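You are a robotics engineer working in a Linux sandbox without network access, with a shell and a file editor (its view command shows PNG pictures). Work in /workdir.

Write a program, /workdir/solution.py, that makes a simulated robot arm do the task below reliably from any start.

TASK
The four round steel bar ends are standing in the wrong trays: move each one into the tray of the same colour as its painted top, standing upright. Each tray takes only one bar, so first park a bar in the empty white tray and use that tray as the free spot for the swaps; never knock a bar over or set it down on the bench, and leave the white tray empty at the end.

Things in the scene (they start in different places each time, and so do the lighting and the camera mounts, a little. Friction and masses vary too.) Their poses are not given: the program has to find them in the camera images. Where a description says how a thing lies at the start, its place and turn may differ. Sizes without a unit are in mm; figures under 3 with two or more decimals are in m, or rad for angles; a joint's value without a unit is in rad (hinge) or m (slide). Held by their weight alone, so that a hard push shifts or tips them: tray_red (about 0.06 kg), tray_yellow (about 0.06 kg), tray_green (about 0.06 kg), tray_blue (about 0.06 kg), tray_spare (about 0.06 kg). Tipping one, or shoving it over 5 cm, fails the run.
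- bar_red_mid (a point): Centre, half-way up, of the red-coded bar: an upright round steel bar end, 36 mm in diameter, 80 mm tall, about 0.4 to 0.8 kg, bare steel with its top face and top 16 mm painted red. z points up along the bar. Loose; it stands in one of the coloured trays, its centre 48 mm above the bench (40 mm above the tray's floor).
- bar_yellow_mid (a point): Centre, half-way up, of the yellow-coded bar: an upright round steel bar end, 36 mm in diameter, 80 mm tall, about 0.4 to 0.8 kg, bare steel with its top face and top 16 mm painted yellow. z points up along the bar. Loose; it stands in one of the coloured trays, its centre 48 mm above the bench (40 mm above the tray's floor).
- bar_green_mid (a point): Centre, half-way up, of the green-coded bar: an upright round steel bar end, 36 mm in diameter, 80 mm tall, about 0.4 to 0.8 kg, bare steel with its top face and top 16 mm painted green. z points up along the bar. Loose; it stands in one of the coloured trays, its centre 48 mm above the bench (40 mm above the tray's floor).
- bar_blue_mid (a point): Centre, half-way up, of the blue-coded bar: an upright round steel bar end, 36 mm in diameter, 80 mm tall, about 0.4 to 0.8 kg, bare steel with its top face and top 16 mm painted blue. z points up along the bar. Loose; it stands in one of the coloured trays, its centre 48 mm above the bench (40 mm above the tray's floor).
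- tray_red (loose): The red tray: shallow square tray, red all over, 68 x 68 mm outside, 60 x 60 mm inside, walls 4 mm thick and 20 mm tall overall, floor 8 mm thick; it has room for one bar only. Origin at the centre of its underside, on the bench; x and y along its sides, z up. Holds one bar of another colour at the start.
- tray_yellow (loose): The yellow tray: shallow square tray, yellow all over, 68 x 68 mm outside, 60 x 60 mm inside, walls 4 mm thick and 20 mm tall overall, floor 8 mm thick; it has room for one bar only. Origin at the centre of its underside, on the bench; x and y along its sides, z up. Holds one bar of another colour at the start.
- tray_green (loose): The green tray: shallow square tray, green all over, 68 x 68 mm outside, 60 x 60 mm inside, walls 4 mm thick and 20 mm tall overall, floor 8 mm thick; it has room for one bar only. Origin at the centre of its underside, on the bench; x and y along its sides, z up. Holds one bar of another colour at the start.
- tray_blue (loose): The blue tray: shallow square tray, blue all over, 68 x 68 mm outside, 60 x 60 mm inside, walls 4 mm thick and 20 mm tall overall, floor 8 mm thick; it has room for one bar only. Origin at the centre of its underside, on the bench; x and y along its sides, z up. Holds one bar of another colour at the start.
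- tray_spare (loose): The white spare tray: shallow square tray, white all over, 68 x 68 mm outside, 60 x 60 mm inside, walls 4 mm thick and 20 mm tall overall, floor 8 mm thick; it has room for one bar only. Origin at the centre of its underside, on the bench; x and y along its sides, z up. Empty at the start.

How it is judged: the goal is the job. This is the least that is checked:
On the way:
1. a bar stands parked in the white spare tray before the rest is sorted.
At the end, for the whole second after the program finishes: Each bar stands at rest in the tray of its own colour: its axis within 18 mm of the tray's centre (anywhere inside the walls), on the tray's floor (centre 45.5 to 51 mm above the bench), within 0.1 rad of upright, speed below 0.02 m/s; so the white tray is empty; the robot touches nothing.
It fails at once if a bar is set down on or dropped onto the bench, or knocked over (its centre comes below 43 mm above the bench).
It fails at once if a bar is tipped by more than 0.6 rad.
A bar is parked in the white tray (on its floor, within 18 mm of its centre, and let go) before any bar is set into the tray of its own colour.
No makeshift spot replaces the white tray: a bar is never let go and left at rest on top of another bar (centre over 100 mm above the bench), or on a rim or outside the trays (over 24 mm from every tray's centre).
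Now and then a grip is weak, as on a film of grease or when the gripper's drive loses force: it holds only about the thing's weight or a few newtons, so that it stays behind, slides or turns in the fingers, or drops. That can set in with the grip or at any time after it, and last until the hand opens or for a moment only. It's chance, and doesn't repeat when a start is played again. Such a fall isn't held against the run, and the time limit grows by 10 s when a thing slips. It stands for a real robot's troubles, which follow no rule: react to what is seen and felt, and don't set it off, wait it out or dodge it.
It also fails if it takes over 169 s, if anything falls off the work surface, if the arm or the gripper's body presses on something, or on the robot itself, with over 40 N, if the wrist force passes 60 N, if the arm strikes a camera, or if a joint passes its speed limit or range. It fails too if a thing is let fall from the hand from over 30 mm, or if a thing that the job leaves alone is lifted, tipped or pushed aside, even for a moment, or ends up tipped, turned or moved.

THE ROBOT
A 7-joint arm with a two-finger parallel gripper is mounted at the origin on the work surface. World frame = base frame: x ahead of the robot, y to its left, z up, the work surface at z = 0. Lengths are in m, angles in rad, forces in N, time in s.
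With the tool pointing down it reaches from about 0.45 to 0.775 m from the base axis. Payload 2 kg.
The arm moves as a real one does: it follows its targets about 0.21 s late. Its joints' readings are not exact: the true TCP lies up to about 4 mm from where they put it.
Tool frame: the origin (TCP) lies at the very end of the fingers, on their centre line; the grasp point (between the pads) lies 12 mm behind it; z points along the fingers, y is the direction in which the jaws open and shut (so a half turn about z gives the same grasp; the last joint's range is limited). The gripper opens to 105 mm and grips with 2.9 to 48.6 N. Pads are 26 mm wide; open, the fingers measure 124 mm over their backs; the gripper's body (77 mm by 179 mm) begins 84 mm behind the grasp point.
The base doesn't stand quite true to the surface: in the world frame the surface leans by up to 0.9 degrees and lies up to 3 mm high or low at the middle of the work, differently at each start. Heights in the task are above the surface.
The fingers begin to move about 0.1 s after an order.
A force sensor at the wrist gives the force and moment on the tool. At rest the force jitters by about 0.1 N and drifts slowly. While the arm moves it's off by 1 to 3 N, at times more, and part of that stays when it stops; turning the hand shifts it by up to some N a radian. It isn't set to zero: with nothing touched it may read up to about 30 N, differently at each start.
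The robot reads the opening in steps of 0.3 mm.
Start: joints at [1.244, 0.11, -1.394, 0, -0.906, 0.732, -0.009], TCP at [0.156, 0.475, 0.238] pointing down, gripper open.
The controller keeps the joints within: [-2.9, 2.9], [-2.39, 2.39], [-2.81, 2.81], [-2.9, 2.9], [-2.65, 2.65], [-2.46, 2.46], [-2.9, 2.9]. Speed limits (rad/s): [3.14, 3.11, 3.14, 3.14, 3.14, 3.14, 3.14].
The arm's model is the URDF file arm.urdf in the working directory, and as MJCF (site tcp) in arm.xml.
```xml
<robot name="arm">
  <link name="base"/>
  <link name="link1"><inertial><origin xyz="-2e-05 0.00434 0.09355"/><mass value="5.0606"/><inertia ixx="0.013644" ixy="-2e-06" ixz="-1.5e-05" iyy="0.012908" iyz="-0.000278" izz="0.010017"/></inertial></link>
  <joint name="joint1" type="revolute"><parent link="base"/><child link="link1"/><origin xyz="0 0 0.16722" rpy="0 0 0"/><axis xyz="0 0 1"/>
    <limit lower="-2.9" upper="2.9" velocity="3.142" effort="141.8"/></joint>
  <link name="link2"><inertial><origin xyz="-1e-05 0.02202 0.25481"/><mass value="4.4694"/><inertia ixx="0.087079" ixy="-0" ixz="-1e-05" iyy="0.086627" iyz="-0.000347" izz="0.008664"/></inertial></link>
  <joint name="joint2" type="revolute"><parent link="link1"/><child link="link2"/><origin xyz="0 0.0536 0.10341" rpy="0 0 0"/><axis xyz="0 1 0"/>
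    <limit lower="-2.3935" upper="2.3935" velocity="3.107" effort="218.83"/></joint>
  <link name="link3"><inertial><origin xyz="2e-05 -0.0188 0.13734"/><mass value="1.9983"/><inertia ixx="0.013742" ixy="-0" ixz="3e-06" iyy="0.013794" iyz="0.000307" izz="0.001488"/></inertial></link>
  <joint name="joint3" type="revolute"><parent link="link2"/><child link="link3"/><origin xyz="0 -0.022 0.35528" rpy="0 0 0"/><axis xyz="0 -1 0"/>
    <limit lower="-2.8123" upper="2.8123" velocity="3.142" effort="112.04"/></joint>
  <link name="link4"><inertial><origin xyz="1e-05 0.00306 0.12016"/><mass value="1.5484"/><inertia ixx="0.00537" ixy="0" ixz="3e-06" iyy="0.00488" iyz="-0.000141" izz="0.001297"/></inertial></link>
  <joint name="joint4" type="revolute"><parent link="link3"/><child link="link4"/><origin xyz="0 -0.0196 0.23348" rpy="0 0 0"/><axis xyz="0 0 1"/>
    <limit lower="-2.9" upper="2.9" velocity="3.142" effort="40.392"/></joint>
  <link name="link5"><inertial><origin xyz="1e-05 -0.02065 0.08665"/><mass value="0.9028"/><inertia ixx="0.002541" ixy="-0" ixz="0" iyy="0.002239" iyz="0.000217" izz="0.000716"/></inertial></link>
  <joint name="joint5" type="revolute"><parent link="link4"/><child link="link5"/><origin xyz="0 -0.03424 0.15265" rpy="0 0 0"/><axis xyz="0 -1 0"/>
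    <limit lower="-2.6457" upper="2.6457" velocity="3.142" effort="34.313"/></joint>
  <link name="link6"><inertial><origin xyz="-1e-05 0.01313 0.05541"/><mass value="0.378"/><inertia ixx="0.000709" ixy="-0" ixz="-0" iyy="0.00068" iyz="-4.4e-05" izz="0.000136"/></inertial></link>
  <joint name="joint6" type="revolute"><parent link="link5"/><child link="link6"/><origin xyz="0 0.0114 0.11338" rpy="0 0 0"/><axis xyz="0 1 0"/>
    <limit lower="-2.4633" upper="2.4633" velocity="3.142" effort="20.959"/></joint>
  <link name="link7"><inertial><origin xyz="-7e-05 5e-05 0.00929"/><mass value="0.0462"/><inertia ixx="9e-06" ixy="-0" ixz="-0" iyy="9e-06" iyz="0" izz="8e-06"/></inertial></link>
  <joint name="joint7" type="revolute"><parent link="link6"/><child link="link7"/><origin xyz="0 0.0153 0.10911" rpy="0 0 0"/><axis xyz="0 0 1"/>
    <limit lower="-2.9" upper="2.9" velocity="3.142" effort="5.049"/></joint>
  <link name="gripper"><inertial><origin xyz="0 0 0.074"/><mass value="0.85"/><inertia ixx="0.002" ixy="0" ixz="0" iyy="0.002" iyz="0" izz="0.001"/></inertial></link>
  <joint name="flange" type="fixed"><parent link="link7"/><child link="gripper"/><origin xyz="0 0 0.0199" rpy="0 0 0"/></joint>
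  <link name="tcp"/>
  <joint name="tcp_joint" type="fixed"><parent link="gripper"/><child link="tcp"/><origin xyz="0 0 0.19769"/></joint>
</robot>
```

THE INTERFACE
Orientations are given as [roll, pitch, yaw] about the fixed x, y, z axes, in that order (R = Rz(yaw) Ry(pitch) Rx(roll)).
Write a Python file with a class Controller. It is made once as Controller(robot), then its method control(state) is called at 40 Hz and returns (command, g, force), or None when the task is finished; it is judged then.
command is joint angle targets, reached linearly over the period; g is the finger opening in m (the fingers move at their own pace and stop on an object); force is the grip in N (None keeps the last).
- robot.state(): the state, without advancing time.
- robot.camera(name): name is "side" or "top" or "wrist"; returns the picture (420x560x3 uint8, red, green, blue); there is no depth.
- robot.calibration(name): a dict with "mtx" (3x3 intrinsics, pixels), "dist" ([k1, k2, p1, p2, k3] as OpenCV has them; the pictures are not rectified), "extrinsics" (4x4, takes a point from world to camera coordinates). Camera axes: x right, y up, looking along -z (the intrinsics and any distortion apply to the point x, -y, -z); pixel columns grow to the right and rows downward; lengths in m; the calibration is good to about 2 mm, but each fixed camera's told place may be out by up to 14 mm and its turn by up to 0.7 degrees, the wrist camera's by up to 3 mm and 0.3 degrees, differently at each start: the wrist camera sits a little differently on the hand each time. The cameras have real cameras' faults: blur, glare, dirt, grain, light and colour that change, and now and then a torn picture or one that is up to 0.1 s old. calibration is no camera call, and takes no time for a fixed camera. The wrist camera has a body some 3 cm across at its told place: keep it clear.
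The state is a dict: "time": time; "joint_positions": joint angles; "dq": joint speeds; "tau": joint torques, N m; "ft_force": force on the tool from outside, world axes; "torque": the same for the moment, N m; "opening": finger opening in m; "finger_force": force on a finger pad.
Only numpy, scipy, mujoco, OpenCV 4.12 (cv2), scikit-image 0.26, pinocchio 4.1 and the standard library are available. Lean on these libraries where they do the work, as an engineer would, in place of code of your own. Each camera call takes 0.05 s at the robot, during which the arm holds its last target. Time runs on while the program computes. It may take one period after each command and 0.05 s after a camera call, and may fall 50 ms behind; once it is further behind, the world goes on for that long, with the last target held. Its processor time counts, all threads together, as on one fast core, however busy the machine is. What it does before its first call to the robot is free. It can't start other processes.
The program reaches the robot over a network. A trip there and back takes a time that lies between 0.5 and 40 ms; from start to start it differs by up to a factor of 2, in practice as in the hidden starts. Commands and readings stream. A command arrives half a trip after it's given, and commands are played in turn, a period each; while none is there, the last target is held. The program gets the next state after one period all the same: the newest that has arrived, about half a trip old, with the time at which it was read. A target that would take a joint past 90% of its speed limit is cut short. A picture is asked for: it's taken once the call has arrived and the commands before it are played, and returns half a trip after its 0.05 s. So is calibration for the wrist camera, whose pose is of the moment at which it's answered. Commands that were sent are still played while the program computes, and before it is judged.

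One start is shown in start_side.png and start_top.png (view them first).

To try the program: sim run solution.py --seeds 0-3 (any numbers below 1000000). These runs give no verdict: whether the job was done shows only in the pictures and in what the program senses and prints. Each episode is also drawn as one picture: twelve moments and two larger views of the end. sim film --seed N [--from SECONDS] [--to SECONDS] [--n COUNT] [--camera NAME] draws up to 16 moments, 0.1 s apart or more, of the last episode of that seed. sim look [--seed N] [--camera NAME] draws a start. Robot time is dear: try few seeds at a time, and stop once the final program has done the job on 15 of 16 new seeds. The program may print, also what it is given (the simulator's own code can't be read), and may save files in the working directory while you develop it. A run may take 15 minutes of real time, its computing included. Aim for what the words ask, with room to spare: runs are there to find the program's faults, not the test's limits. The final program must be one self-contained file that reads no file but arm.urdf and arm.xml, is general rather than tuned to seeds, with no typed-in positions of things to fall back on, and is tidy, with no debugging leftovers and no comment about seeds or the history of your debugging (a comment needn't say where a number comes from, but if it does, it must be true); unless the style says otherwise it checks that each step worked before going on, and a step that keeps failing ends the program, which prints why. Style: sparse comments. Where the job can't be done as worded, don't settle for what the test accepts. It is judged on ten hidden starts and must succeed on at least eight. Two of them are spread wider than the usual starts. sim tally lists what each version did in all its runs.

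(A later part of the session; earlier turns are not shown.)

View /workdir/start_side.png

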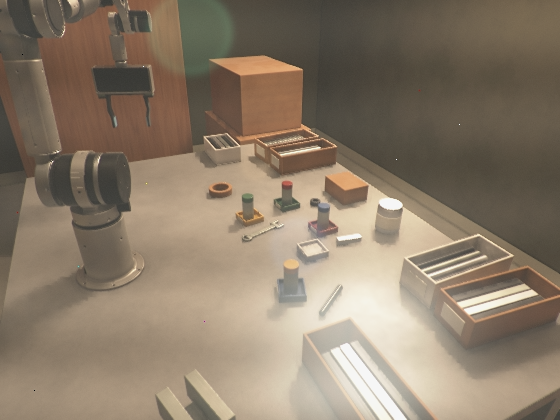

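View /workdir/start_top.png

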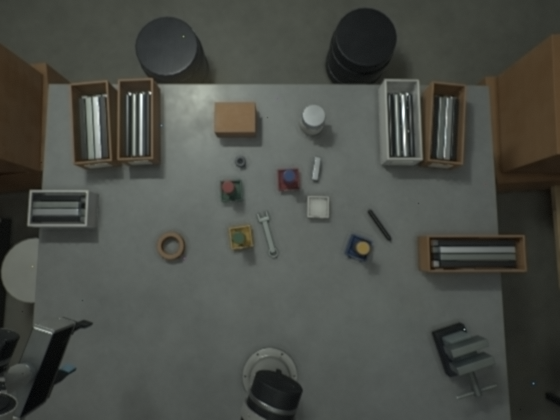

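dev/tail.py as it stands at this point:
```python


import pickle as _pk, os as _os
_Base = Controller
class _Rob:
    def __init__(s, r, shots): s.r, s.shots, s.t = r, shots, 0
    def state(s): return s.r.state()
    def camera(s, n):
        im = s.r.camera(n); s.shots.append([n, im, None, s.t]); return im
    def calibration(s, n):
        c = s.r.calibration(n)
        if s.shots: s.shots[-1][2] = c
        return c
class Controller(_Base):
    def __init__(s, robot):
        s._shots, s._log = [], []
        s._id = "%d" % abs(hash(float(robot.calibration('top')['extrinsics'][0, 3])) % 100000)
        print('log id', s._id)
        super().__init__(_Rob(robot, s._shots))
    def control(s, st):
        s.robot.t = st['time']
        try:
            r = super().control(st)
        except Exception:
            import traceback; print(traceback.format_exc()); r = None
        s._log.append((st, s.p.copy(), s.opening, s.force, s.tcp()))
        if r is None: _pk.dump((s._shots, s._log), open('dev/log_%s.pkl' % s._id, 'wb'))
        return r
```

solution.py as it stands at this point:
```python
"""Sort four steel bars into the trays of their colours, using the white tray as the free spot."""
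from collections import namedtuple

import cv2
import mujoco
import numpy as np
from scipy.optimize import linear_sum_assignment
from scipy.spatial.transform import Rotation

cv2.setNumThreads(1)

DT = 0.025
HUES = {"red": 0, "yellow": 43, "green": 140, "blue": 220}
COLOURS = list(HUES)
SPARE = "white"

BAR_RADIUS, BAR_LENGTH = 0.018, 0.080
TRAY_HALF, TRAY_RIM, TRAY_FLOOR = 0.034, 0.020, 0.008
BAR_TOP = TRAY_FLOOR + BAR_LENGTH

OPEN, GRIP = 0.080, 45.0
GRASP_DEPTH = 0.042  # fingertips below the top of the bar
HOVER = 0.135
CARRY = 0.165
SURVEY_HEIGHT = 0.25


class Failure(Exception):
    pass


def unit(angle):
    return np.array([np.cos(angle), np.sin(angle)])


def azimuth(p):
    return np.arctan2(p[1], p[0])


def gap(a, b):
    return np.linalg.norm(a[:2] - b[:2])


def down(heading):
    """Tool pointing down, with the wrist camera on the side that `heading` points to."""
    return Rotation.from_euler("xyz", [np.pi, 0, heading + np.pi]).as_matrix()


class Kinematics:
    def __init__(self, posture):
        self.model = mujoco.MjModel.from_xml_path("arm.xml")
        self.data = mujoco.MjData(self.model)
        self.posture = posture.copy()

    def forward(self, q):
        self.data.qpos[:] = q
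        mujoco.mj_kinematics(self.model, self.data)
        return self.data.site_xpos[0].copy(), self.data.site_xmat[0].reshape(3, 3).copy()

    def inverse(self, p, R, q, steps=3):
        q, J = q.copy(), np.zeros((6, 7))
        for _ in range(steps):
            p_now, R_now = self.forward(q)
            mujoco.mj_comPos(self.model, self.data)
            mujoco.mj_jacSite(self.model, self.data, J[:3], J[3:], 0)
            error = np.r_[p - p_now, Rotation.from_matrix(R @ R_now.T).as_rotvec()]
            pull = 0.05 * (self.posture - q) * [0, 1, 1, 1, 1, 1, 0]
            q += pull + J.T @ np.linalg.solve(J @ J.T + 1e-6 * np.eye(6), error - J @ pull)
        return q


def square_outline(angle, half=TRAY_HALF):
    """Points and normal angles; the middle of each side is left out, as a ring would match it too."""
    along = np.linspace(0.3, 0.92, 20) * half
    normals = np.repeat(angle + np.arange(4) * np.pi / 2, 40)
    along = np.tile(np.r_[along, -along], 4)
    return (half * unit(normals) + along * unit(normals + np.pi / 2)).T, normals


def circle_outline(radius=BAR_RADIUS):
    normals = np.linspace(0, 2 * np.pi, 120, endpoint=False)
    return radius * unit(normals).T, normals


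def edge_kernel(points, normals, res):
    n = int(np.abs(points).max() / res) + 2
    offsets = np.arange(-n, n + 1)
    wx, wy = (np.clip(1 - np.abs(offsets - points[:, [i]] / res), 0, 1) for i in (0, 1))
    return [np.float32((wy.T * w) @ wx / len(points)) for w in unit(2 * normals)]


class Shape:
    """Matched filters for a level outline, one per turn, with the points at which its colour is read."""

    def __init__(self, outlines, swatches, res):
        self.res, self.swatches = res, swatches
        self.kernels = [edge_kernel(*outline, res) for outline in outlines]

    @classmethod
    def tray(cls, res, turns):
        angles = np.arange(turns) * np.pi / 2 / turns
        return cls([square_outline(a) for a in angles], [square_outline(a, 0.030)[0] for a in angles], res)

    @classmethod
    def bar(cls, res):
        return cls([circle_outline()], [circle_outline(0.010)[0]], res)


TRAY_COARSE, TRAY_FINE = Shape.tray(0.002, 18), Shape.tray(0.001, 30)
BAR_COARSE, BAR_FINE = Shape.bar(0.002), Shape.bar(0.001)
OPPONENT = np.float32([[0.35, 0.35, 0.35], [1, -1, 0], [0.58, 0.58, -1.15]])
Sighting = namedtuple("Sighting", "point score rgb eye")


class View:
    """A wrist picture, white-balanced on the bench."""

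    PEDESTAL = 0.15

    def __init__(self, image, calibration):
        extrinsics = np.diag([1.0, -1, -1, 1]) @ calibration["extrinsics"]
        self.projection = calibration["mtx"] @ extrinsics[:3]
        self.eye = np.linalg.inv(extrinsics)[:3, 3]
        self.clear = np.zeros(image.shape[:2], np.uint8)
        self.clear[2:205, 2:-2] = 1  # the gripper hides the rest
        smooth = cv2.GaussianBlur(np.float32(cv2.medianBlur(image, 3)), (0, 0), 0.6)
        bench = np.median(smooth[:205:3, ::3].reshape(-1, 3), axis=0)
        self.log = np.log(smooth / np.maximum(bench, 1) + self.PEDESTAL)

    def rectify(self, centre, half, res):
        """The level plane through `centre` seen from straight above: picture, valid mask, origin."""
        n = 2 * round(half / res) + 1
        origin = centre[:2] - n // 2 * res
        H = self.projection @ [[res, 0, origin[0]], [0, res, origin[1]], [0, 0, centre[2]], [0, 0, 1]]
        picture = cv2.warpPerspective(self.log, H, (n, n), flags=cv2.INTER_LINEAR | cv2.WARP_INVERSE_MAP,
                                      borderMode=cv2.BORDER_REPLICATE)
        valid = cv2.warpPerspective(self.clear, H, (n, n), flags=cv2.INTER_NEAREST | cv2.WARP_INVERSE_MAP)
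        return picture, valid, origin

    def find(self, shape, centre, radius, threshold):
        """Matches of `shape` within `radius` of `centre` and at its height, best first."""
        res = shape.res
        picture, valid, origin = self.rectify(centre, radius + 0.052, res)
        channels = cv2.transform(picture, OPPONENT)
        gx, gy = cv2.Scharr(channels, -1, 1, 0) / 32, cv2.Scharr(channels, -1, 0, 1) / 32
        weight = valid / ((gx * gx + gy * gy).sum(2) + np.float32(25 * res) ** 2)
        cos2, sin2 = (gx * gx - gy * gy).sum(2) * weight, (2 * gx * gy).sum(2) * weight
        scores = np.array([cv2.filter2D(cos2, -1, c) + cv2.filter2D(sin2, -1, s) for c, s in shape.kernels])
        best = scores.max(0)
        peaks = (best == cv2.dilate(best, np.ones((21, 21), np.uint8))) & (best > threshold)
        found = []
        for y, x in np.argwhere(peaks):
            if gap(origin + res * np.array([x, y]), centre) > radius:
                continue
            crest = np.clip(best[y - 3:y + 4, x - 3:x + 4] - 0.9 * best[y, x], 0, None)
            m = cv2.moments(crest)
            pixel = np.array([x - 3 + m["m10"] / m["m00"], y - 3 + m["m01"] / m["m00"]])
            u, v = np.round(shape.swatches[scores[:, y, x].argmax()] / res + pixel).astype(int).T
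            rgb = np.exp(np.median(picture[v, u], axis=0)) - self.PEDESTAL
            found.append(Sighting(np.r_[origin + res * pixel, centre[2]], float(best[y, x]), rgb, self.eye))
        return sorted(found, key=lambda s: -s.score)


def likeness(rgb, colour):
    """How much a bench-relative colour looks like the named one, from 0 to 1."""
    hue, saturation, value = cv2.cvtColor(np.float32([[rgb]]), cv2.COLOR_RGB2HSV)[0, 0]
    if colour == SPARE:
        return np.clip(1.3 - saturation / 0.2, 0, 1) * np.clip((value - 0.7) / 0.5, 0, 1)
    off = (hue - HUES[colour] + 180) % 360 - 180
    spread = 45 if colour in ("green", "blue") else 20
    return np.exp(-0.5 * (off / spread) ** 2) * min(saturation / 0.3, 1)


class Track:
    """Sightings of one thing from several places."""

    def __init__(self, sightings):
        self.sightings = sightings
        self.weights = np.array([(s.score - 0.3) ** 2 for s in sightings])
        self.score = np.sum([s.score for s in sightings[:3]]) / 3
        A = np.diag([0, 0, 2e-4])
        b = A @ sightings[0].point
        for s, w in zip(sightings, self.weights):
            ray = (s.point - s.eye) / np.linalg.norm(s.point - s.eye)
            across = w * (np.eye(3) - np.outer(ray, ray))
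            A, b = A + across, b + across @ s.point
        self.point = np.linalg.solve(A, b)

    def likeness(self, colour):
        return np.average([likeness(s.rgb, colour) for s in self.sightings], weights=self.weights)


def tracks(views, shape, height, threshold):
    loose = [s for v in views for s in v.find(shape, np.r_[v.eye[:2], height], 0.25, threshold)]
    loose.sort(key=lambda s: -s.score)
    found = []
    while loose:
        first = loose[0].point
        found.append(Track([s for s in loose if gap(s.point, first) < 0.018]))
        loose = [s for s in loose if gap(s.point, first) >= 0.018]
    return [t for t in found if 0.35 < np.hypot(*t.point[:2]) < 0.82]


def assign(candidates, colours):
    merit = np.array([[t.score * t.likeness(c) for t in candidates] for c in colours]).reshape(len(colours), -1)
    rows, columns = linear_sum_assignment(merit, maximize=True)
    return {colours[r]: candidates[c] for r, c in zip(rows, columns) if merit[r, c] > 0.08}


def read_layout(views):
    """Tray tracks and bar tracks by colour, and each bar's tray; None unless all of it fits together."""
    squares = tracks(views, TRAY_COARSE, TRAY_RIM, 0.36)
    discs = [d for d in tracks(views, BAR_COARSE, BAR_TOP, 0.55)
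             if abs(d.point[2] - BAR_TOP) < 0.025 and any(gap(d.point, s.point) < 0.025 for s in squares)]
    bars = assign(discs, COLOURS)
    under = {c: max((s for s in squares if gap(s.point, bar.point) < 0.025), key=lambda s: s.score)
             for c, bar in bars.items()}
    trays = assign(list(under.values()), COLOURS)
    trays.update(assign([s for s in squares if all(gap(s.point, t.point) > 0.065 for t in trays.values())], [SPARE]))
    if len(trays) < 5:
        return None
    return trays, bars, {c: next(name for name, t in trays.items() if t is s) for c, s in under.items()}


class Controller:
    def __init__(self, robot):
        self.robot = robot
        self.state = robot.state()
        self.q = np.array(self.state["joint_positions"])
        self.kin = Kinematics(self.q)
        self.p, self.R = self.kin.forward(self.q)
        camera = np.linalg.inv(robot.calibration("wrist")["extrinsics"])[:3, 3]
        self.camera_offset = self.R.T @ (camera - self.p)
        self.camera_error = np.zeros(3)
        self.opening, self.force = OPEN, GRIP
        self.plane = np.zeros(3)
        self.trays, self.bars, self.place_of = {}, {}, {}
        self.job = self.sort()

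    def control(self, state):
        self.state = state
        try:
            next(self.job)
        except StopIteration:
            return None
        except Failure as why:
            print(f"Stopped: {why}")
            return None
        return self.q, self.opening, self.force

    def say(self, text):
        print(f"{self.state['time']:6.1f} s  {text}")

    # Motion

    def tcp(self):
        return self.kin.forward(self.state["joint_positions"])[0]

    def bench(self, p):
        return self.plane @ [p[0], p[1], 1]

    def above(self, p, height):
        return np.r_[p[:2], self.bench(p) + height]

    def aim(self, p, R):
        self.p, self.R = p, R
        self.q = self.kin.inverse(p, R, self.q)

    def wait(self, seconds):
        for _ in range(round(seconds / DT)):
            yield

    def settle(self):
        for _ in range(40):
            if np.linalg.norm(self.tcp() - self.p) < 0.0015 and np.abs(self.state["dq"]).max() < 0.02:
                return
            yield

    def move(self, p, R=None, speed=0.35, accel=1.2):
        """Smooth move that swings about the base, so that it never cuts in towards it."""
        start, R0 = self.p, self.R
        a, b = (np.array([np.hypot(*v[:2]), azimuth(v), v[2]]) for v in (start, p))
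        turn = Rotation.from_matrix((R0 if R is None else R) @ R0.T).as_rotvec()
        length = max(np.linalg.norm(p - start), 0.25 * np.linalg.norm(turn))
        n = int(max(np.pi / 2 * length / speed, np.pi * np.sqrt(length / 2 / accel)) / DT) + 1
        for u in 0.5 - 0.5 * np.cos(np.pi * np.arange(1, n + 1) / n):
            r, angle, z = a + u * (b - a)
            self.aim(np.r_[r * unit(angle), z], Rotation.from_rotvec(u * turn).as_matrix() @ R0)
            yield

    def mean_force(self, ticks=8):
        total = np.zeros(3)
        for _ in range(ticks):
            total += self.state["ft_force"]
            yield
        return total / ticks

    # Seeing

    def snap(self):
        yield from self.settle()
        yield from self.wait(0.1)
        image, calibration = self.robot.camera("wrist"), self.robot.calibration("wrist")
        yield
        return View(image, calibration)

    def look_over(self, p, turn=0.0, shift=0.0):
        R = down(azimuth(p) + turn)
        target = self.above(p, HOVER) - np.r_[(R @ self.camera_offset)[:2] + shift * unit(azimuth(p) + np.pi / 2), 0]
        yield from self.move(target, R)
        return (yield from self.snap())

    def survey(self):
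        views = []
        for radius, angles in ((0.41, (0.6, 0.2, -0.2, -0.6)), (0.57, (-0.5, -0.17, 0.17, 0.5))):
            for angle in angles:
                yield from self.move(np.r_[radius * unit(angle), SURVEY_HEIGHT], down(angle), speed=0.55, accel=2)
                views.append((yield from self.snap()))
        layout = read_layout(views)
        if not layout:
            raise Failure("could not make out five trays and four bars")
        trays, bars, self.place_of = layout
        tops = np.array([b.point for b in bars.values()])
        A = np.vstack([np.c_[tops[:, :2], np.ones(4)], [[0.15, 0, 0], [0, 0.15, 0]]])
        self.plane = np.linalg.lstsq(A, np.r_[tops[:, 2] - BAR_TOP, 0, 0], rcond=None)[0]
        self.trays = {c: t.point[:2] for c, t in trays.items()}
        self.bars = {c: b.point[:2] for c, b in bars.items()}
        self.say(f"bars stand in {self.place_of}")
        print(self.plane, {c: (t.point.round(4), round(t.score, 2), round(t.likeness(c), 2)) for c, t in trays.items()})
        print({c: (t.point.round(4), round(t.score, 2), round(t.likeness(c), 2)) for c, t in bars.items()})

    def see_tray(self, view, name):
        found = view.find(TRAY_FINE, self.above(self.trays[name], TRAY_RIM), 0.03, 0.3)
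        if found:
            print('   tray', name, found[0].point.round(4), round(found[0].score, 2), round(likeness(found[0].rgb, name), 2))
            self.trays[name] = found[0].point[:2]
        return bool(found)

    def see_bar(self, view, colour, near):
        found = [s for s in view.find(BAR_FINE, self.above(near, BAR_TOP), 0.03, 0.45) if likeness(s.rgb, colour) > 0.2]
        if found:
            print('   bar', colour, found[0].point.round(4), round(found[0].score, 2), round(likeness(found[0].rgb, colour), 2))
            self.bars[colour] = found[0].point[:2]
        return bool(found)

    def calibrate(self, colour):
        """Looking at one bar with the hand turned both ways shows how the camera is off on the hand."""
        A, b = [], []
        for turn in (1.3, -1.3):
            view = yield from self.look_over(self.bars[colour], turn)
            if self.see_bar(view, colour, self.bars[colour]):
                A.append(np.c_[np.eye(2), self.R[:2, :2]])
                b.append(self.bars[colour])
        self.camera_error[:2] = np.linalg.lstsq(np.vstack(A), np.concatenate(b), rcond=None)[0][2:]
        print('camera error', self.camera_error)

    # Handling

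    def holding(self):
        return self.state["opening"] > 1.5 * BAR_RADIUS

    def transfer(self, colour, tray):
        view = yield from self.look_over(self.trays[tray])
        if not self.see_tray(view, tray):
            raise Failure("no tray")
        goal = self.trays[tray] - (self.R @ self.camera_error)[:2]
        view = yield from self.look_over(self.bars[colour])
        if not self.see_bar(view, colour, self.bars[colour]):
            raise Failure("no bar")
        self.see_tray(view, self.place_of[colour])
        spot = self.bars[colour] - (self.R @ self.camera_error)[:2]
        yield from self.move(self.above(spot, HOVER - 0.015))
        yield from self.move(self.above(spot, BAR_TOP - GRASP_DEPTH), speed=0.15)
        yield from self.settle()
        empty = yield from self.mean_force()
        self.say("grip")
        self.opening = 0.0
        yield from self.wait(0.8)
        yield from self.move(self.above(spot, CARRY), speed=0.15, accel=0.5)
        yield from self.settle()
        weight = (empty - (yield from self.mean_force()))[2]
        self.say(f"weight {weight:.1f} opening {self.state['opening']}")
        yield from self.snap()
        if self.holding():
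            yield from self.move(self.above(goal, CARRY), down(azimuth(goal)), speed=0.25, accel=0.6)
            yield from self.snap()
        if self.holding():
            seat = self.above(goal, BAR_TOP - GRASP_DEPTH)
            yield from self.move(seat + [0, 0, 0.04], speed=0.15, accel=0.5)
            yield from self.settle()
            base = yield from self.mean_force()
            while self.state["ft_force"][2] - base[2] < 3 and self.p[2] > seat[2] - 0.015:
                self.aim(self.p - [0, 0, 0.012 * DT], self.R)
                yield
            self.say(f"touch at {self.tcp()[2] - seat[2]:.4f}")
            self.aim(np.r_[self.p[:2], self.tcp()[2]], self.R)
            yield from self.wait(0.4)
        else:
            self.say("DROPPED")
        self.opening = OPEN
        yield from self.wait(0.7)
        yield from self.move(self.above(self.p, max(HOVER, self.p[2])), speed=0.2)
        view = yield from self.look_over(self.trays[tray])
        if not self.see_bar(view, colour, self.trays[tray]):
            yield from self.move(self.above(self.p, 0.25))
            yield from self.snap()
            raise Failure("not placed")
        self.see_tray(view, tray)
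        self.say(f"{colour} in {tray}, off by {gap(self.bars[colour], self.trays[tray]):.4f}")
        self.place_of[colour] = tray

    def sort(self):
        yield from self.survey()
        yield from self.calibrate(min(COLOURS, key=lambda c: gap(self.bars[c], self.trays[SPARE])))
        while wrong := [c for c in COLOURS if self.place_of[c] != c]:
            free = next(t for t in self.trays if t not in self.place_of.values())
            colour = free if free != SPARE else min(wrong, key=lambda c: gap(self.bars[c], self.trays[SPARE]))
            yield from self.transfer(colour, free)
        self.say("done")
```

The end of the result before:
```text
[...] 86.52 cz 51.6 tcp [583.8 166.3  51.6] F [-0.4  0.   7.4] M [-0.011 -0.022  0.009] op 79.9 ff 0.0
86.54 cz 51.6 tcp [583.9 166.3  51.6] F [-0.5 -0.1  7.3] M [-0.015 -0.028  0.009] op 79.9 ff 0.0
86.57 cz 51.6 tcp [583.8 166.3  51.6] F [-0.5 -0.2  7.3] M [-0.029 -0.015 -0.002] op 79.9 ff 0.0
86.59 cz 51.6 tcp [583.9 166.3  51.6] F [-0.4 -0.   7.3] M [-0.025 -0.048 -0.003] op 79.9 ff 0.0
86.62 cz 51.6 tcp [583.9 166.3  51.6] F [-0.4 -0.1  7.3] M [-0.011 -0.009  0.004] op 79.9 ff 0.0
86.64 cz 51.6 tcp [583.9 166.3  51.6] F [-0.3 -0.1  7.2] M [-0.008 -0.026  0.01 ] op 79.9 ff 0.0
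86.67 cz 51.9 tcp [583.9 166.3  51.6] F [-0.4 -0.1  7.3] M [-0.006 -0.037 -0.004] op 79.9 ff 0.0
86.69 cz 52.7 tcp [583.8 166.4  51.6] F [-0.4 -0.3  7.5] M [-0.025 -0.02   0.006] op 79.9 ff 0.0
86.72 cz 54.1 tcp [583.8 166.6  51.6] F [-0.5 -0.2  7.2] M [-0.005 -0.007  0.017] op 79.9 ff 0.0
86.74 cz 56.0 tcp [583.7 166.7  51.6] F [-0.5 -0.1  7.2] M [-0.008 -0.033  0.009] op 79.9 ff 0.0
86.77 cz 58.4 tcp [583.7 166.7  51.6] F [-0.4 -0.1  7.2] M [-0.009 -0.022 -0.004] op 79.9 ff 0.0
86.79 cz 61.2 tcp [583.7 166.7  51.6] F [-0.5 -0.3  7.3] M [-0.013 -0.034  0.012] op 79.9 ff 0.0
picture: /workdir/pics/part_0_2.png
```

```bash
cd /workdir; cat > dev/t2.py <<'E'
import sys,glob,pickle; sys.path.insert(0,'.')
from solution import *
import solution as S
for f in sorted(glob.glob('dev/log_*.pkl')):
    sh,log=pickle.load(open(f,'rb'))
    V=[View(s[1],s[2]) for s in sh]
    for half in (.030,.025):
        S.TRAY_COARSE.swatches=[square_outline(a,half)[0] for a in np.arange(18)*np.pi/36]
        tr,b,pl=read_layout(V[:8])
        sq=tracks(V[:8],TRAY_COARSE,TRAY_RIM,.36)
        print(f,half,{c:(round(float(t.likeness(c)),2),round(float(max(t.likeness(k) for k in COLOURS+[SPARE] if k!=c)),2)) for c,t in tr.items()},sorted([round(float(t.score*t.likeness(SPARE)),2) for t in sq])[-3:])
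    print([round(max([s.score for s in v.find(BAR_FINE,np.r_[v.eye[:2],.091],.03,.05)]+[0]),2) for v in V[10:] if v.eye[2]<.33])
E
python3 dev/t2.py; for s in 10 11 12 13 14 15 16 17 18 19 20 21; do sim look --seed $s --camera top; done | awk '{print $2}' > dev/l.txt; python3 -c "
import cv2,numpy as np
I=[cv2.imread(l.strip())[60:300,80:480] for l in open('dev/l.txt')]
cv2.imwrite('dev/m.png',np.vstack([np.hstack(I[i:i+4]) for i in (0,4,8)]))"
```

View /workdir/dev/m.png

```text
dev/log_54176.pkl 0.03 {'red': (0.89, 0.03), 'yellow': (0.96, 0.17), 'green': (0.26, 0.56), 'blue': (1.0, 0.22), 'white': (1.0, 0.04)} [0.08, 0.08, 0.72]
dev/log_54176.pkl 0.025 {'red': (0.61, 0.02), 'yellow': (0.78, 0.18), 'green': (0.6, 0.54), 'blue': (1.0, 0.21), 'white': (1.0, 0.05)} [0.04, 0.07, 0.72]
[0.52, 0.99, 0.95, 0.51, 0.95, 0.81, 0.54, 0.99, 0.88, 0.45, 0.97, 0.78, 0.42, 0.96, 0.43]
dev/log_76336.pkl 0.03 {'red': (0.97, 0.07), 'yellow': (0.99, 0.1), 'green': (0.79, 0.18), 'blue': (0.99, 0.18), 'white': (0.95, 0.13)} [0.0, 0.03, 0.8]
dev/log_76336.pkl 0.025 {'red': (0.93, 0.07), 'yellow': (0.95, 0.13), 'green': (0.83, 0.17), 'blue': (0.99, 0.18), 'white': (0.94, 0.12)} [0.02, 0.03, 0.79]
[0.44, 0.98, 0.96, 0.42, 0.98, 0.83, 0.47, 0.96, 0.72, 0.44, 0.97, 0.87, 0.41, 0.98, 0.69, 0.47, 0.89, 0.74]
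dev/log_77080.pkl 0.03 {'red': (0.96, 0.08), 'yellow': (0.95, 0.13), 'green': (0.61, 0.08), 'blue': (0.88, 0.08), 'white': (1.0, 0.11)} [0.0, 0.07, 0.87]
dev/log_77080.pkl 0.025 {'red': (0.95, 0.08), 'yellow': (0.88, 0.15), 'green': (0.3, 0.21), 'blue': (0.88, 0.08), 'white': (1.0, 0.05)} [0.0, 0.09, 0.87]
[0.47, 0.96, 0.96, 0.49, 0.96, 0.58, 0.6, 0.99, 0.88, 0.45, 0.99, 0.63, 0.47, 0.96, 0.88]
dev/log_94920.pkl 0.03 {'red': (0.99, 0.13), 'yellow': (0.97, 0.17), 'green': (0.79, 0.05), 'blue': (1.0, 0.19), 'white': (1.0, 0.07)} [0.12, 0.24, 0.58]
dev/log_94920.pkl 0.025 {'red': (0.99, 0.13), 'yellow': (0.94, 0.19), 'green': (0.3, 0.28), 'blue': (1.0, 0.2), 'white': (0.76, 0.24)} [0.12, 0.26, 0.44]
[0.49, 0.97, 0.96, 0.52, 0.99, 0.86, 0.51, 0.94, 0.86, 0.47, 0.98, 0.95, 0.58, 0.98, 0.85, 0.5, 0.96, 0.86]
```

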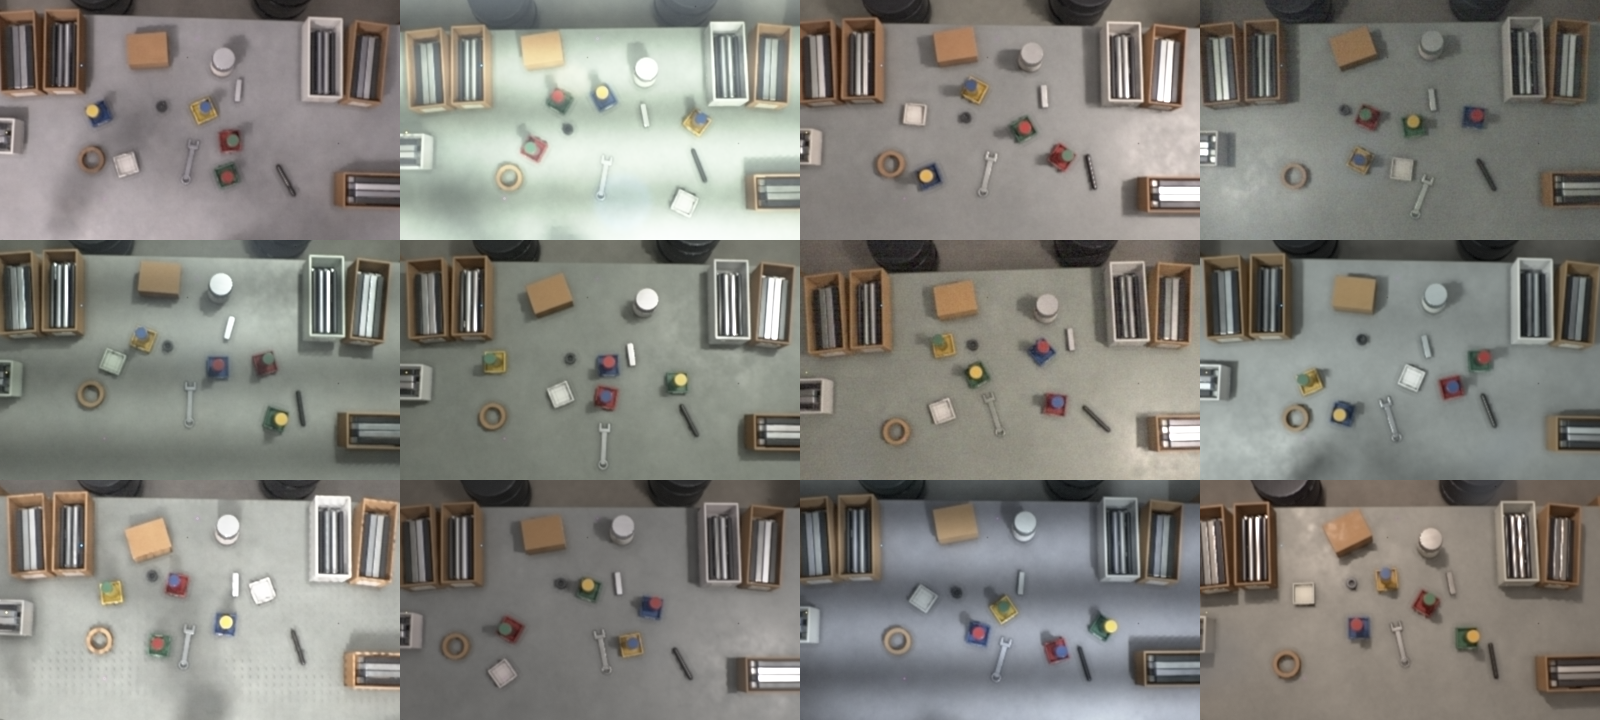

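```bash
cd /workdir; cat > dev/t3.py <<'E'
import sys,glob,pickle; sys.path.insert(0,'.')
import numpy as np,cv2
src=open('solution.py').read()
for thr in (25,15,10,6):
  G={}; exec(src.replace('np.float32(25 * res)',f'np.float32({thr} * res)'),G)
  E=[];B=[];I=[]
  for f in sorted(glob.glob('dev/log_*.pkl')):
    sh,log=pickle.load(open(f,'rb'))
    V=[G['View'](s[1],s[2]) for s in sh[10:]]; V=[v for v in V if v.eye[2]<.33]
    for i,v in enumerate(V):
        s=max([s.score for s in v.find(G['BAR_FINE'],np.r_[v.eye[:2],.091],.03,.05)]+[0])
        (E if i%3==0 else B).append(round(s,2))
        if i%3==2 and s<.85: I.append(np.clip(np.exp(v.rectify(np.r_[v.eye[:2],.091],.045,.0005)[0])*130,0,255).astype(np.uint8)[...,::-1])
  print(thr,sorted(E)[-6:],sorted(B)[:8])
  if thr==25: cv2.imwrite('dev/m.png',np.hstack(I[:8]))
E
python3 dev/t3.py
```

View /workdir/dev/m.png

```text
25 [0.51, 0.52, 0.52, 0.54, 0.58, 0.6] [0.43, 0.58, 0.63, 0.69, 0.72, 0.74, 0.78, 0.81]
15 [0.57, 0.58, 0.59, 0.61, 0.64, 0.64] [0.49, 0.61, 0.65, 0.73, 0.77, 0.77, 0.84, 0.85]
10 [0.6, 0.61, 0.62, 0.63, 0.66, 0.66] [0.53, 0.62, 0.66, 0.75, 0.78, 0.78, 0.86, 0.87]
6 [0.63, 0.63, 0.64, 0.65, 0.67, 0.68] [0.57, 0.63, 0.67, 0.76, 0.78, 0.79, 0.87, 0.88]
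```

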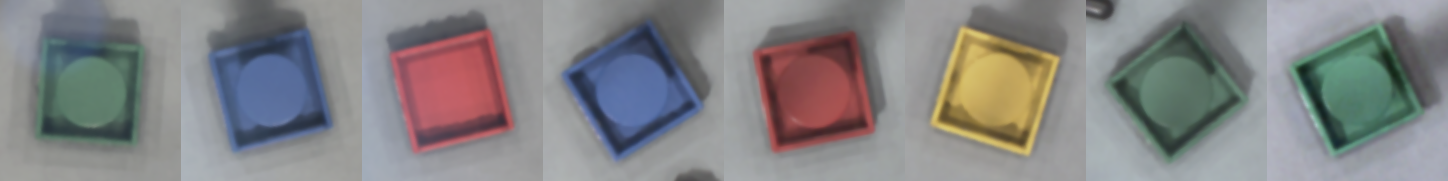

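```bash
cd /workdir; python3 - <<'E'
s=open('solution.py').read()
head=s[:s.index('class Controller:')]
head=head.replace('''OPEN, GRIP = 0.080, 45.0
GRASP_DEPTH = 0.042  # fingertips below the top of the bar
HOVER = 0.135
CARRY = 0.165
SURVEY_HEIGHT = 0.25
''','''OPEN, GRIP = 0.080, 45.0
GRASP_DEPTH = 0.042  # fingertips below the top of the bar
HOVER, CARRY, SURVEY = 0.135, 0.165, 0.27  # fingertip heights
CENTRED = 0.008
TRIES = 5
''')
head=head.replace('''class Kinematics:''','''def swing(start, end, u, bow=0.0):
    """Points at shares `u` of a path that swings about the base and is bent sideways by `bow`."""
    a, b = (np.array([np.hypot(*v[:2]), azimuth(v), v[2]]) for v in (start, end))
    r, angle, z = (a + u[:, None] * (b - a)).T
    side = unit(azimuth(end - start) + np.pi / 2)
    return np.c_[(r * unit(angle)).T + np.outer(bow * np.sin(np.pi * u), side), z]


def path_length(points):
    return np.linalg.norm(np.diff(points, axis=0), axis=1).sum()


class Kinematics:''')
a=head.index('    def find(self'); b=head.index('def likeness(rgb')
head=head[:a]+'''    def edges(self, centre, half, res):
        """Like `rectify`, with the direction of each edge as (cos 2a, sin 2a), fading where it is weak."""
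        picture, valid, origin = self.rectify(centre, half, res)
        channels = cv2.transform(picture, OPPONENT)
        gx, gy = cv2.Scharr(channels, -1, 1, 0) / 32, cv2.Scharr(channels, -1, 0, 1) / 32
        weight = valid / ((gx * gx + gy * gy).sum(2) + np.float32(25 * res) ** 2)
        return picture, valid, origin, (gx * gx - gy * gy).sum(2) * weight, (2 * gx * gy).sum(2) * weight

    def find(self, shape, centre, radius, threshold):
        """Matches of `shape` within `radius` of `centre` and at its height, best first."""
        res = shape.res
        picture, valid, origin, cos2, sin2 = self.edges(centre, radius + 0.066, res)
        scores = np.array([cv2.filter2D(cos2, -1, c) + cv2.filter2D(sin2, -1, s) for c, s in shape.kernels])
        best = scores.max(0)
        peaks = (best == cv2.dilate(best, np.ones((21, 21), np.uint8))) & (best > threshold)

        def colour(points):
            u, v = np.round(points).astype(int).T
            samples = picture[v, u][valid[v, u] > 0]
            return np.exp(np.median(samples, axis=0)) - self.PEDESTAL + 1e-3 if len(samples) else np.ones(3)

        found = []
        for y, x in np.argwhere(peaks):
            if gap(origin + res * np.array([x, y]), centre) > radius:
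                continue
            m = cv2.moments(np.clip(best[y - 3:y + 4, x - 3:x + 4] - 0.9 * best[y, x], 0, None))
            pixel = np.array([x - 3 + m["m10"] / m["m00"], y - 3 + m["m01"] / m["m00"]])
            swatch = shape.swatches[scores[:, y, x].argmax()]
            rgb = colour(swatch / res + pixel) / colour(SURROUND / res + pixel)
            found.append(Sighting(np.r_[origin + res * pixel, centre[2]], float(best[y, x]), rgb, self.eye))
        return sorted(found, key=lambda s: -s.score)


class ClutterMap:
    """How much lies about on the bench, from the edges that the survey pictures agree on."""

    CENTRE, HALF, RES = np.array([0.55, 0, 0.01]), 0.6, 0.003

    def __init__(self, views):
        total, count = 0, 1e-3
        for view in views:
            _, valid, self.origin, cos2, sin2 = view.edges(self.CENTRE, self.HALF, self.RES)
            total, count = total + np.hypot(cos2, sin2), count + np.float32(valid)
        self.density = cv2.GaussianBlur(np.clip(total / count - 0.15, 0, 1), (0, 0), BAR_RADIUS / self.RES)

    def at(self, points):
        u, v = np.clip((points[:, :2] - self.origin) / self.RES, 0, len(self.density) - 1).astype(int).T
        return self.density[v, u]


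'''+head[b:]
head=head.replace('''OPPONENT =''','''SURROUND = circle_outline(0.060)[0]
OPPONENT =''')
head=head.replace("if merit[r, c] > 0.08}","if merit[r, c] > 0.03}")
head=head.replace('''def read_layout(views):''','''def bar_tops(views):
    return [t for t in tracks(views, BAR_COARSE, BAR_TOP, 0.55) if abs(t.point[2] - BAR_TOP) < 0.025]


def read_layout(views):''')
head=head.replace('''    discs = [d for d in tracks(views, BAR_COARSE, BAR_TOP, 0.55)
             if abs(d.point[2] - BAR_TOP) < 0.025 and any(gap(d.point, s.point) < 0.025 for s in squares)]
    bars = assign(discs, COLOURS)
''','''    bars = assign([d for d in bar_tops(views) if any(gap(d.point, s.point) < 0.025 for s in squares)], COLOURS)
''')
body='''class Controller:
    def __init__(self, robot):
        self.robot = robot
        self.state = robot.state()
        self.q = np.array(self.state["joint_positions"])
        self.kin = Kinematics(self.q)
        self.p, self.R = self.kin.forward(self.q)
        camera = np.linalg.inv(robot.calibration("wrist")["extrinsics"])[:3, 3]
        self.camera_offset = self.R.T @ (camera - self.p)
        self.camera_error = np.zeros(3)
        self.opening = OPEN
        self.plane = np.zeros(3)
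        self.clutter = None
        self.trays, self.bars, self.place_of = {}, {}, {}
        self.fallen = False
        self.job = self.sort()

    def control(self, state):
        self.state = state
        try:
            next(self.job)
        except StopIteration:
            return None
        except Failure as why:
            self.say(f"stopped: {why}")
            return None
        return self.q, self.opening, GRIP

    def say(self, text):
        print(f"{self.state['time']:6.1f} s  {text}")

    # Motion

    def tcp(self):
        return self.kin.forward(self.state["joint_positions"])[0]

    def above(self, p, height):
        return np.r_[p[:2], self.plane @ [p[0], p[1], 1] + height]

    def aim(self, p, R):
        self.p, self.R = p, R
        self.q = self.kin.inverse(p, R, self.q)

    def wait(self, seconds):
        for _ in range(round(seconds / DT)):
            yield

    def settle(self):
        for _ in range(40):
            if np.linalg.norm(self.tcp() - self.p) < 0.0015 and np.abs(self.state["dq"]).max() < 0.02:
                return
            yield

    def move(self, p, R=None, speed=0.4, accel=1.3, bow=0.0):
        start, R0 = self.p, self.R
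        turn = Rotation.from_matrix((R0 if R is None else R) @ R0.T).as_rotvec()
        length = max(path_length(swing(start, p, np.linspace(0, 1, 20), bow)), 0.25 * np.linalg.norm(turn))
        n = int(max(np.pi / 2 * length / speed, np.pi * np.sqrt(length / 2 / accel)) / DT) + 1
        shares = 0.5 - 0.5 * np.cos(np.pi * np.arange(1, n + 1) / n)
        for u, point in zip(shares, swing(start, p, shares, bow)):
            self.aim(point, Rotation.from_rotvec(u * turn).as_matrix() @ R0)
            yield

    def face(self, p, turn, **pace):
        """Move to `p` with the hand turned by `turn` from facing away from the base."""
        R = down(azimuth(p) + turn)
        if Rotation.from_matrix(R @ self.R.T).magnitude() > 2.4:
            yield from self.move(self.p, down(azimuth(self.p)))
        yield from self.move(p, R, **pace)

    def mean_lift(self, ticks=6):
        total = 0.0
        for _ in range(ticks):
            total += self.state["ft_force"][2]
            yield
        return total / ticks

    # Seeing

    def snap(self):
        yield from self.settle()
        yield from self.wait(0.1)
        image, calibration = self.robot.camera("wrist"), self.robot.calibration("wrist")
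        yield
        return View(image, calibration)

    def look_over(self, p, aside=0.0, turn=0.0, height=HOVER):
        """Take a picture with the camera over `p`, or `aside` to the left of it."""
        eye = p[:2] + aside * unit(azimuth(p) + np.pi / 2)
        target = self.above(eye - (down(azimuth(eye) + turn) @ self.camera_offset)[:2], height)
        yield from self.face(target, azimuth(eye) - azimuth(target) + turn)
        return (yield from self.snap())

    def sweep(self, stagger=0.0):
        views = []
        for radius, angles in ((0.395, (0.6, 0.2, -0.2, -0.6)), (0.56, (-0.5, -0.17, 0.17, 0.5))):
            for angle in np.add(angles, stagger):
                yield from self.face(np.r_[radius * unit(angle), SURVEY], 0, speed=0.55, accel=2)
                views.append((yield from self.snap()))
        return views

    def survey(self):
        views = []
        for stagger in (0.0, 0.17, -0.17):
            views += yield from self.sweep(stagger)
            if layout := read_layout(views):
                break
        else:
            raise Failure("could not make out five trays and four bars")
        trays, bars, self.place_of = layout
        self.trays = {c: t.point[:2] for c, t in trays.items()}
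        self.bars = {c: b.point[:2] for c, b in bars.items()}
        tops = np.array([b.point for b in bars.values()])
        A = np.vstack([np.c_[tops[:, :2], np.ones(4)], 0.15 * np.eye(2, 3)])  # the last rows favour a level bench
        self.plane = np.linalg.lstsq(A, np.r_[tops[:, 2] - BAR_TOP, 0, 0], rcond=None)[0]
        self.clutter = ClutterMap(views)
        self.say("found " + ", ".join(f"{bar} in {tray}" for bar, tray in self.place_of.items()))

    def locate_tray(self, name):
        for aside in (0.0, 0.0, 0.03, -0.03):
            view = yield from self.look_over(self.trays[name], aside)
            found = view.find(TRAY_FINE, self.above(self.trays[name], TRAY_RIM), 0.055, 0.55)
            if found:
                self.trays[name] = found[0].point[:2]
                if gap(found[0].point, view.eye) < abs(aside) + 0.015:
                    return
        raise Failure(f"cannot see the {name} tray where it stood")

    def see_bar(self, view, colour):
        for s in view.find(BAR_FINE, self.above(self.bars[colour], BAR_TOP), 0.035, 0.66):
            if max(COLOURS, key=lambda c: likeness(s.rgb, c)) == colour and likeness(s.rgb, colour) > 0.15:
                self.bars[colour] = s.point[:2]
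                return True
        return False

    def locate_bar(self, colour, asides=(0.0, 0.1, -0.1)):
        if gap(self.bars[colour], self.trays[colour]) < TRAY_HALF:
            asides = [a for a in asides if a]  # from straight above, the top blends into its own tray
        for aside in asides:
            if self.see_bar((yield from self.look_over(self.bars[colour], aside)), colour):
                return True
        return False

    def search_bar(self, colour):
        """Find a bar that has slipped: first about the place where it was lost, then all over."""
        self.fallen = True
        views = []
        for aside in (0.09, -0.09):
            views.append((yield from self.look_over(self.bars[colour], aside, height=SURVEY)))
        for everywhere in (False, True):
            if everywhere:
                views = yield from self.sweep()
            tops = [t for t in bar_tops(views) if len(t.sightings) > 1 and t.likeness(colour) > 0.3]
            for top in sorted(tops, key=lambda t: -t.score * t.likeness(colour))[:2]:
                self.bars[colour] = top.point[:2]
                if (yield from self.locate_bar(colour)):
                    return
        raise Failure(f"the {colour} bar is not standing anywhere in sight")

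    def calibrate(self, colour):
        """Looking at one bar with the hand turned both ways shows how the camera is off on the hand."""
        A, b = [], []
        for turn in (1.1, -1.1):
            if self.see_bar((yield from self.look_over(self.bars[colour], turn=turn)), colour):
                A.append(np.c_[np.eye(2), self.R[:2, :2]])
                b.append(self.bars[colour])
        if len(A) == 2:
            error = np.linalg.solve(np.vstack(A), np.concatenate(b))[2:]
            self.camera_error[:2] = np.clip(error, -0.006, 0.006)

    def corrected(self, p):
        return p - (down(azimuth(p)) @ self.camera_error)[:2]

    # Handling

    def holding(self):
        return 1.6 * BAR_RADIUS < self.state["opening"] < 2.5 * BAR_RADIUS

    def while_holding(self, motion):
        for _ in motion:
            if not self.holding():
                return False
            yield
        return self.holding()

    def other_bars(self, colour):
        return np.array([p for c, p in self.bars.items() if c != colour])

    def grasp_turn(self, colour):
        """The least turn of the hand that keeps the open fingers away from the other bars."""
        spot = self.bars[colour]

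        def room(turn):
            reach = (OPEN / 2 + 0.005) * unit(azimuth(spot) + turn + np.pi / 2)
            nearest = min(gap(spot + side * reach, p) for p in self.other_bars(colour) for side in (1, -1))
            return min(nearest, 0.05) - 0.002 * abs(turn)

        return max(np.linspace(-1.5, 1.5, 21), key=room)

    def best_bow(self, colour, end):
        """The bend of the carrying path that passes over the fewest other things."""
        def cost(bow):
            path = swing(self.p, end, np.linspace(0, 1, 60), bow)
            radius = np.hypot(path[:, 0], path[:, 1])
            nearest = np.linalg.norm(path[:, None, :2] - self.other_bars(colour), axis=2).min(1)
            risk = 15 * self.clutter.at(path) + 600 * np.clip(0.085 - nearest, 0, None)
            return path_length(path) * np.mean(1 + risk + 50 * ((radius < 0.38) | (radius > 0.76)))

        return min(np.linspace(-0.2, 0.2, 41), key=cost)

    def grip(self, colour):
        """Close on the bar; returns the force reading with the hand empty."""
        spot = self.corrected(self.bars[colour])
        top = BAR_TOP if any(gap(spot, p) < TRAY_HALF for p in self.trays.values()) else BAR_LENGTH
        yield from self.face(self.above(spot, HOVER - 0.015), self.grasp_turn(colour))
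        yield from self.settle()
        free = self.state["ft_force"][2]
        for _ in self.move(self.above(spot, top - GRASP_DEPTH), speed=0.12):
            if self.state["ft_force"][2] - free > 10:
                self.aim(np.r_[spot, self.tcp()[2]], self.R)
                return None
            yield
        yield from self.settle()
        empty = yield from self.mean_lift()
        self.opening = 0.0
        for _ in range(60):
            yield
            if self.holding() and self.state["finger_force"] > GRIP / 2:
                break
        yield from self.wait(0.15)
        return empty if self.holding() else None

    def lower(self, seat, empty):
        """Feel down until the tray carries the bar, which may hang lower than it was gripped."""
        hanging = yield from self.mean_lift()
        threshold = max(hanging + 2.5, (hanging + empty) / 2)
        while self.p[2] > seat[2] - 0.015:
            speed = 0.035 if self.p[2] > seat[2] + 0.004 else 0.012
            self.aim(self.p - [0, 0, speed * DT], self.R)
            yield
            if self.state["ft_force"][2] > threshold:
                self.aim(np.r_[self.p[:2], self.tcp()[2]], self.R)
                yield from self.wait(0.15)
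                if (yield from self.mean_lift()) > threshold - 0.5:
                    return

    def carry(self, colour, tray, empty):
        """Take the gripped bar to the tray; False if it leaves the fingers on the way."""
        goal = self.corrected(self.trays[tray])
        end, seat = self.above(goal, CARRY), self.above(goal, BAR_TOP - GRASP_DEPTH)

        def route():
            bow = self.best_bow(colour, end)
            yield from self.move(self.above(self.p, CARRY), speed=0.18, accel=0.6)
            yield from self.face(end, 0, speed=0.3, accel=0.8, bow=bow)
            yield from self.wait(0.1)
            yield from self.move(seat + [0, 0, GRASP_DEPTH], speed=0.18, accel=0.6)
            yield from self.settle()
            yield from self.lower(seat, empty)

        return (yield from self.while_holding(route()))

    def withdraw(self):
        """Open the hand where it is and take it straight up."""
        self.opening = OPEN
        for _ in range(60):
            yield
            if self.state["opening"] > OPEN - 0.01:
                break
        else:
            raise Failure("the fingers do not open")
        yield from self.move(np.r_[self.p[:2], max(self.p[2], self.above(self.p, HOVER)[2])], speed=0.2)

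    def transfer(self, colour, tray):
        yield from self.locate_tray(tray)
        if not (yield from self.locate_bar(colour)):
            yield from self.search_bar(colour)
        for _ in range(TRIES):
            empty = yield from self.grip(colour)
            placed = empty is not None and (yield from self.carry(colour, tray, empty))
            self.bars[colour] = self.tcp()[:2]
            if not placed:
                self.say(f"the {colour} bar is not in the fingers")
            yield from self.withdraw()
            side = np.sign(azimuth(self.trays[self.place_of[colour]]) - azimuth(self.p)) or 1
            in_tray = any(gap(self.bars[colour], p) < CENTRED for p in self.trays.values())
            asides = (0.1 * side, -0.1 * side) if placed else (0.0, 0.1, -0.1)
            if not (in_tray and (yield from self.locate_bar(colour, asides))):
                yield from self.search_bar(colour)
            if gap(self.bars[colour], self.trays[tray]) < CENTRED:
                self.place_of[colour] = tray
                self.say(f"{colour} bar stands in the {tray} tray, {1e3 * gap(self.bars[colour], self.trays[tray]):.1f} mm off centre")
                return
            if gap(self.bars[colour], self.trays[tray]) < 0.12:
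                yield from self.locate_tray(tray)
        raise Failure(f"could not get the {colour} bar into the {tray} tray in {TRIES} tries")

    def nearest_to_spare(self, colours):
        return min(colours, key=lambda c: gap(self.bars[c], self.trays[SPARE]))

    def sort(self):
        yield from self.survey()
        yield from self.calibrate(self.nearest_to_spare(COLOURS))
        while wrong := [c for c in COLOURS if self.place_of[c] != c]:
            free = next(t for t in self.trays if t not in self.place_of.values())
            yield from self.transfer(self.nearest_to_spare(wrong) if free == SPARE else free, free)
        if self.fallen:
            for colour in sorted(COLOURS, key=lambda c: azimuth(self.trays[c])):
                seen = yield from self.locate_bar(colour)
                if not seen or gap(self.bars[colour], self.trays[colour]) > CENTRED:
                    yield from self.transfer(colour, colour)
        self.say("all bars stand in their own trays")
'''
open('solution.py','w').write(head+body)
t=open('dev/tail.py').read()
t=t.replace("s.opening, s.force,","s.opening, GRIP,")
t=t.replace("    def control(s, st):","""    def see_bar(s, v, c):
        f = v.find(BAR_FINE, s.above(s.bars[c], BAR_TOP), 0.035, 0.3)
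        r = super().see_bar(v, c)
        if not r or f[0].score < .8 or likeness(f[0].rgb, c) < .6: print('   see', c, r, [(round(x.score, 2), round(float(likeness(x.rgb, c)), 2)) for x in f[:2]])
        return r
    def control(s, st):""")
open('dev/tail.py','w').write(t)
E
cat > dev/t2.py <<'E'
import sys,glob,pickle,time; sys.path.insert(0,'.')
from solution import *
I=[]
for f in sorted(glob.glob('dev/log_*.pkl')):
    sh,log=pickle.load(open(f,'rb'))
    V=[View(s[1],s[2]) for s in sh[:8]]
    tr,b,pl=read_layout(V)
    sq=tracks(V,TRAY_COARSE,TRAY_RIM,.36)
    print(f,{c[0]:(round(float(t.score),2),round(float(t.likeness(c)),2),round(float(max(t.likeness(k) for k in COLOURS+[SPARE] if k!=c)),2)) for c,t in tr.items()},sorted([round(float(t.score*t.likeness(SPARE)),2) for t in sq])[-2:], min(round(float(t.likeness(c)),2) for c,t in b.items()),min(len(t.sightings) for t in b.values()))
    t=time.time();c=ClutterMap(V);I.append(np.clip(c.density*1000,0,255).astype(np.uint8))
print(time.time()-t);cv2.imwrite('dev/m.png',np.hstack(I[:4]))
E
python3 dev/t2.py
```

View /workdir/dev/m.png

```text
dev/log_54176.pkl {'r': (0.54, 0.92, 0.04), 'y': (0.79, 0.96, 0.17), 'g': (0.52, 0.24, 0.42), 'b': (0.66, 1.0, 0.22), 'w': (0.72, 1.0, 0.12)} [0.06, 0.72] 0.87 2
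dev/log_76336.pkl {'r': (0.75, 0.98, 0.1), 'y': (0.65, 1.0, 0.1), 'g': (0.54, 0.74, 0.15), 'b': (0.77, 0.99, 0.18), 'w': (0.84, 0.99, 0.07)} [0.01, 0.83] 0.82 2
dev/log_77080.pkl {'r': (0.56, 0.97, 0.09), 'y': (0.76, 0.95, 0.13), 'g': (0.55, 0.48, 0.17), 'b': (0.5, 0.91, 0.1), 'w': (0.87, 1.0, 0.08)} [0.03, 0.87] 0.96 2
dev/log_94920.pkl {'r': (0.76, 0.99, 0.13), 'y': (0.7, 0.96, 0.18), 'g': (0.68, 0.74, 0.05), 'b': (0.68, 1.0, 0.18), 'w': (0.58, 0.99, 0.15)} [0.25, 0.57] 0.95 3
0.10235071182250977
```

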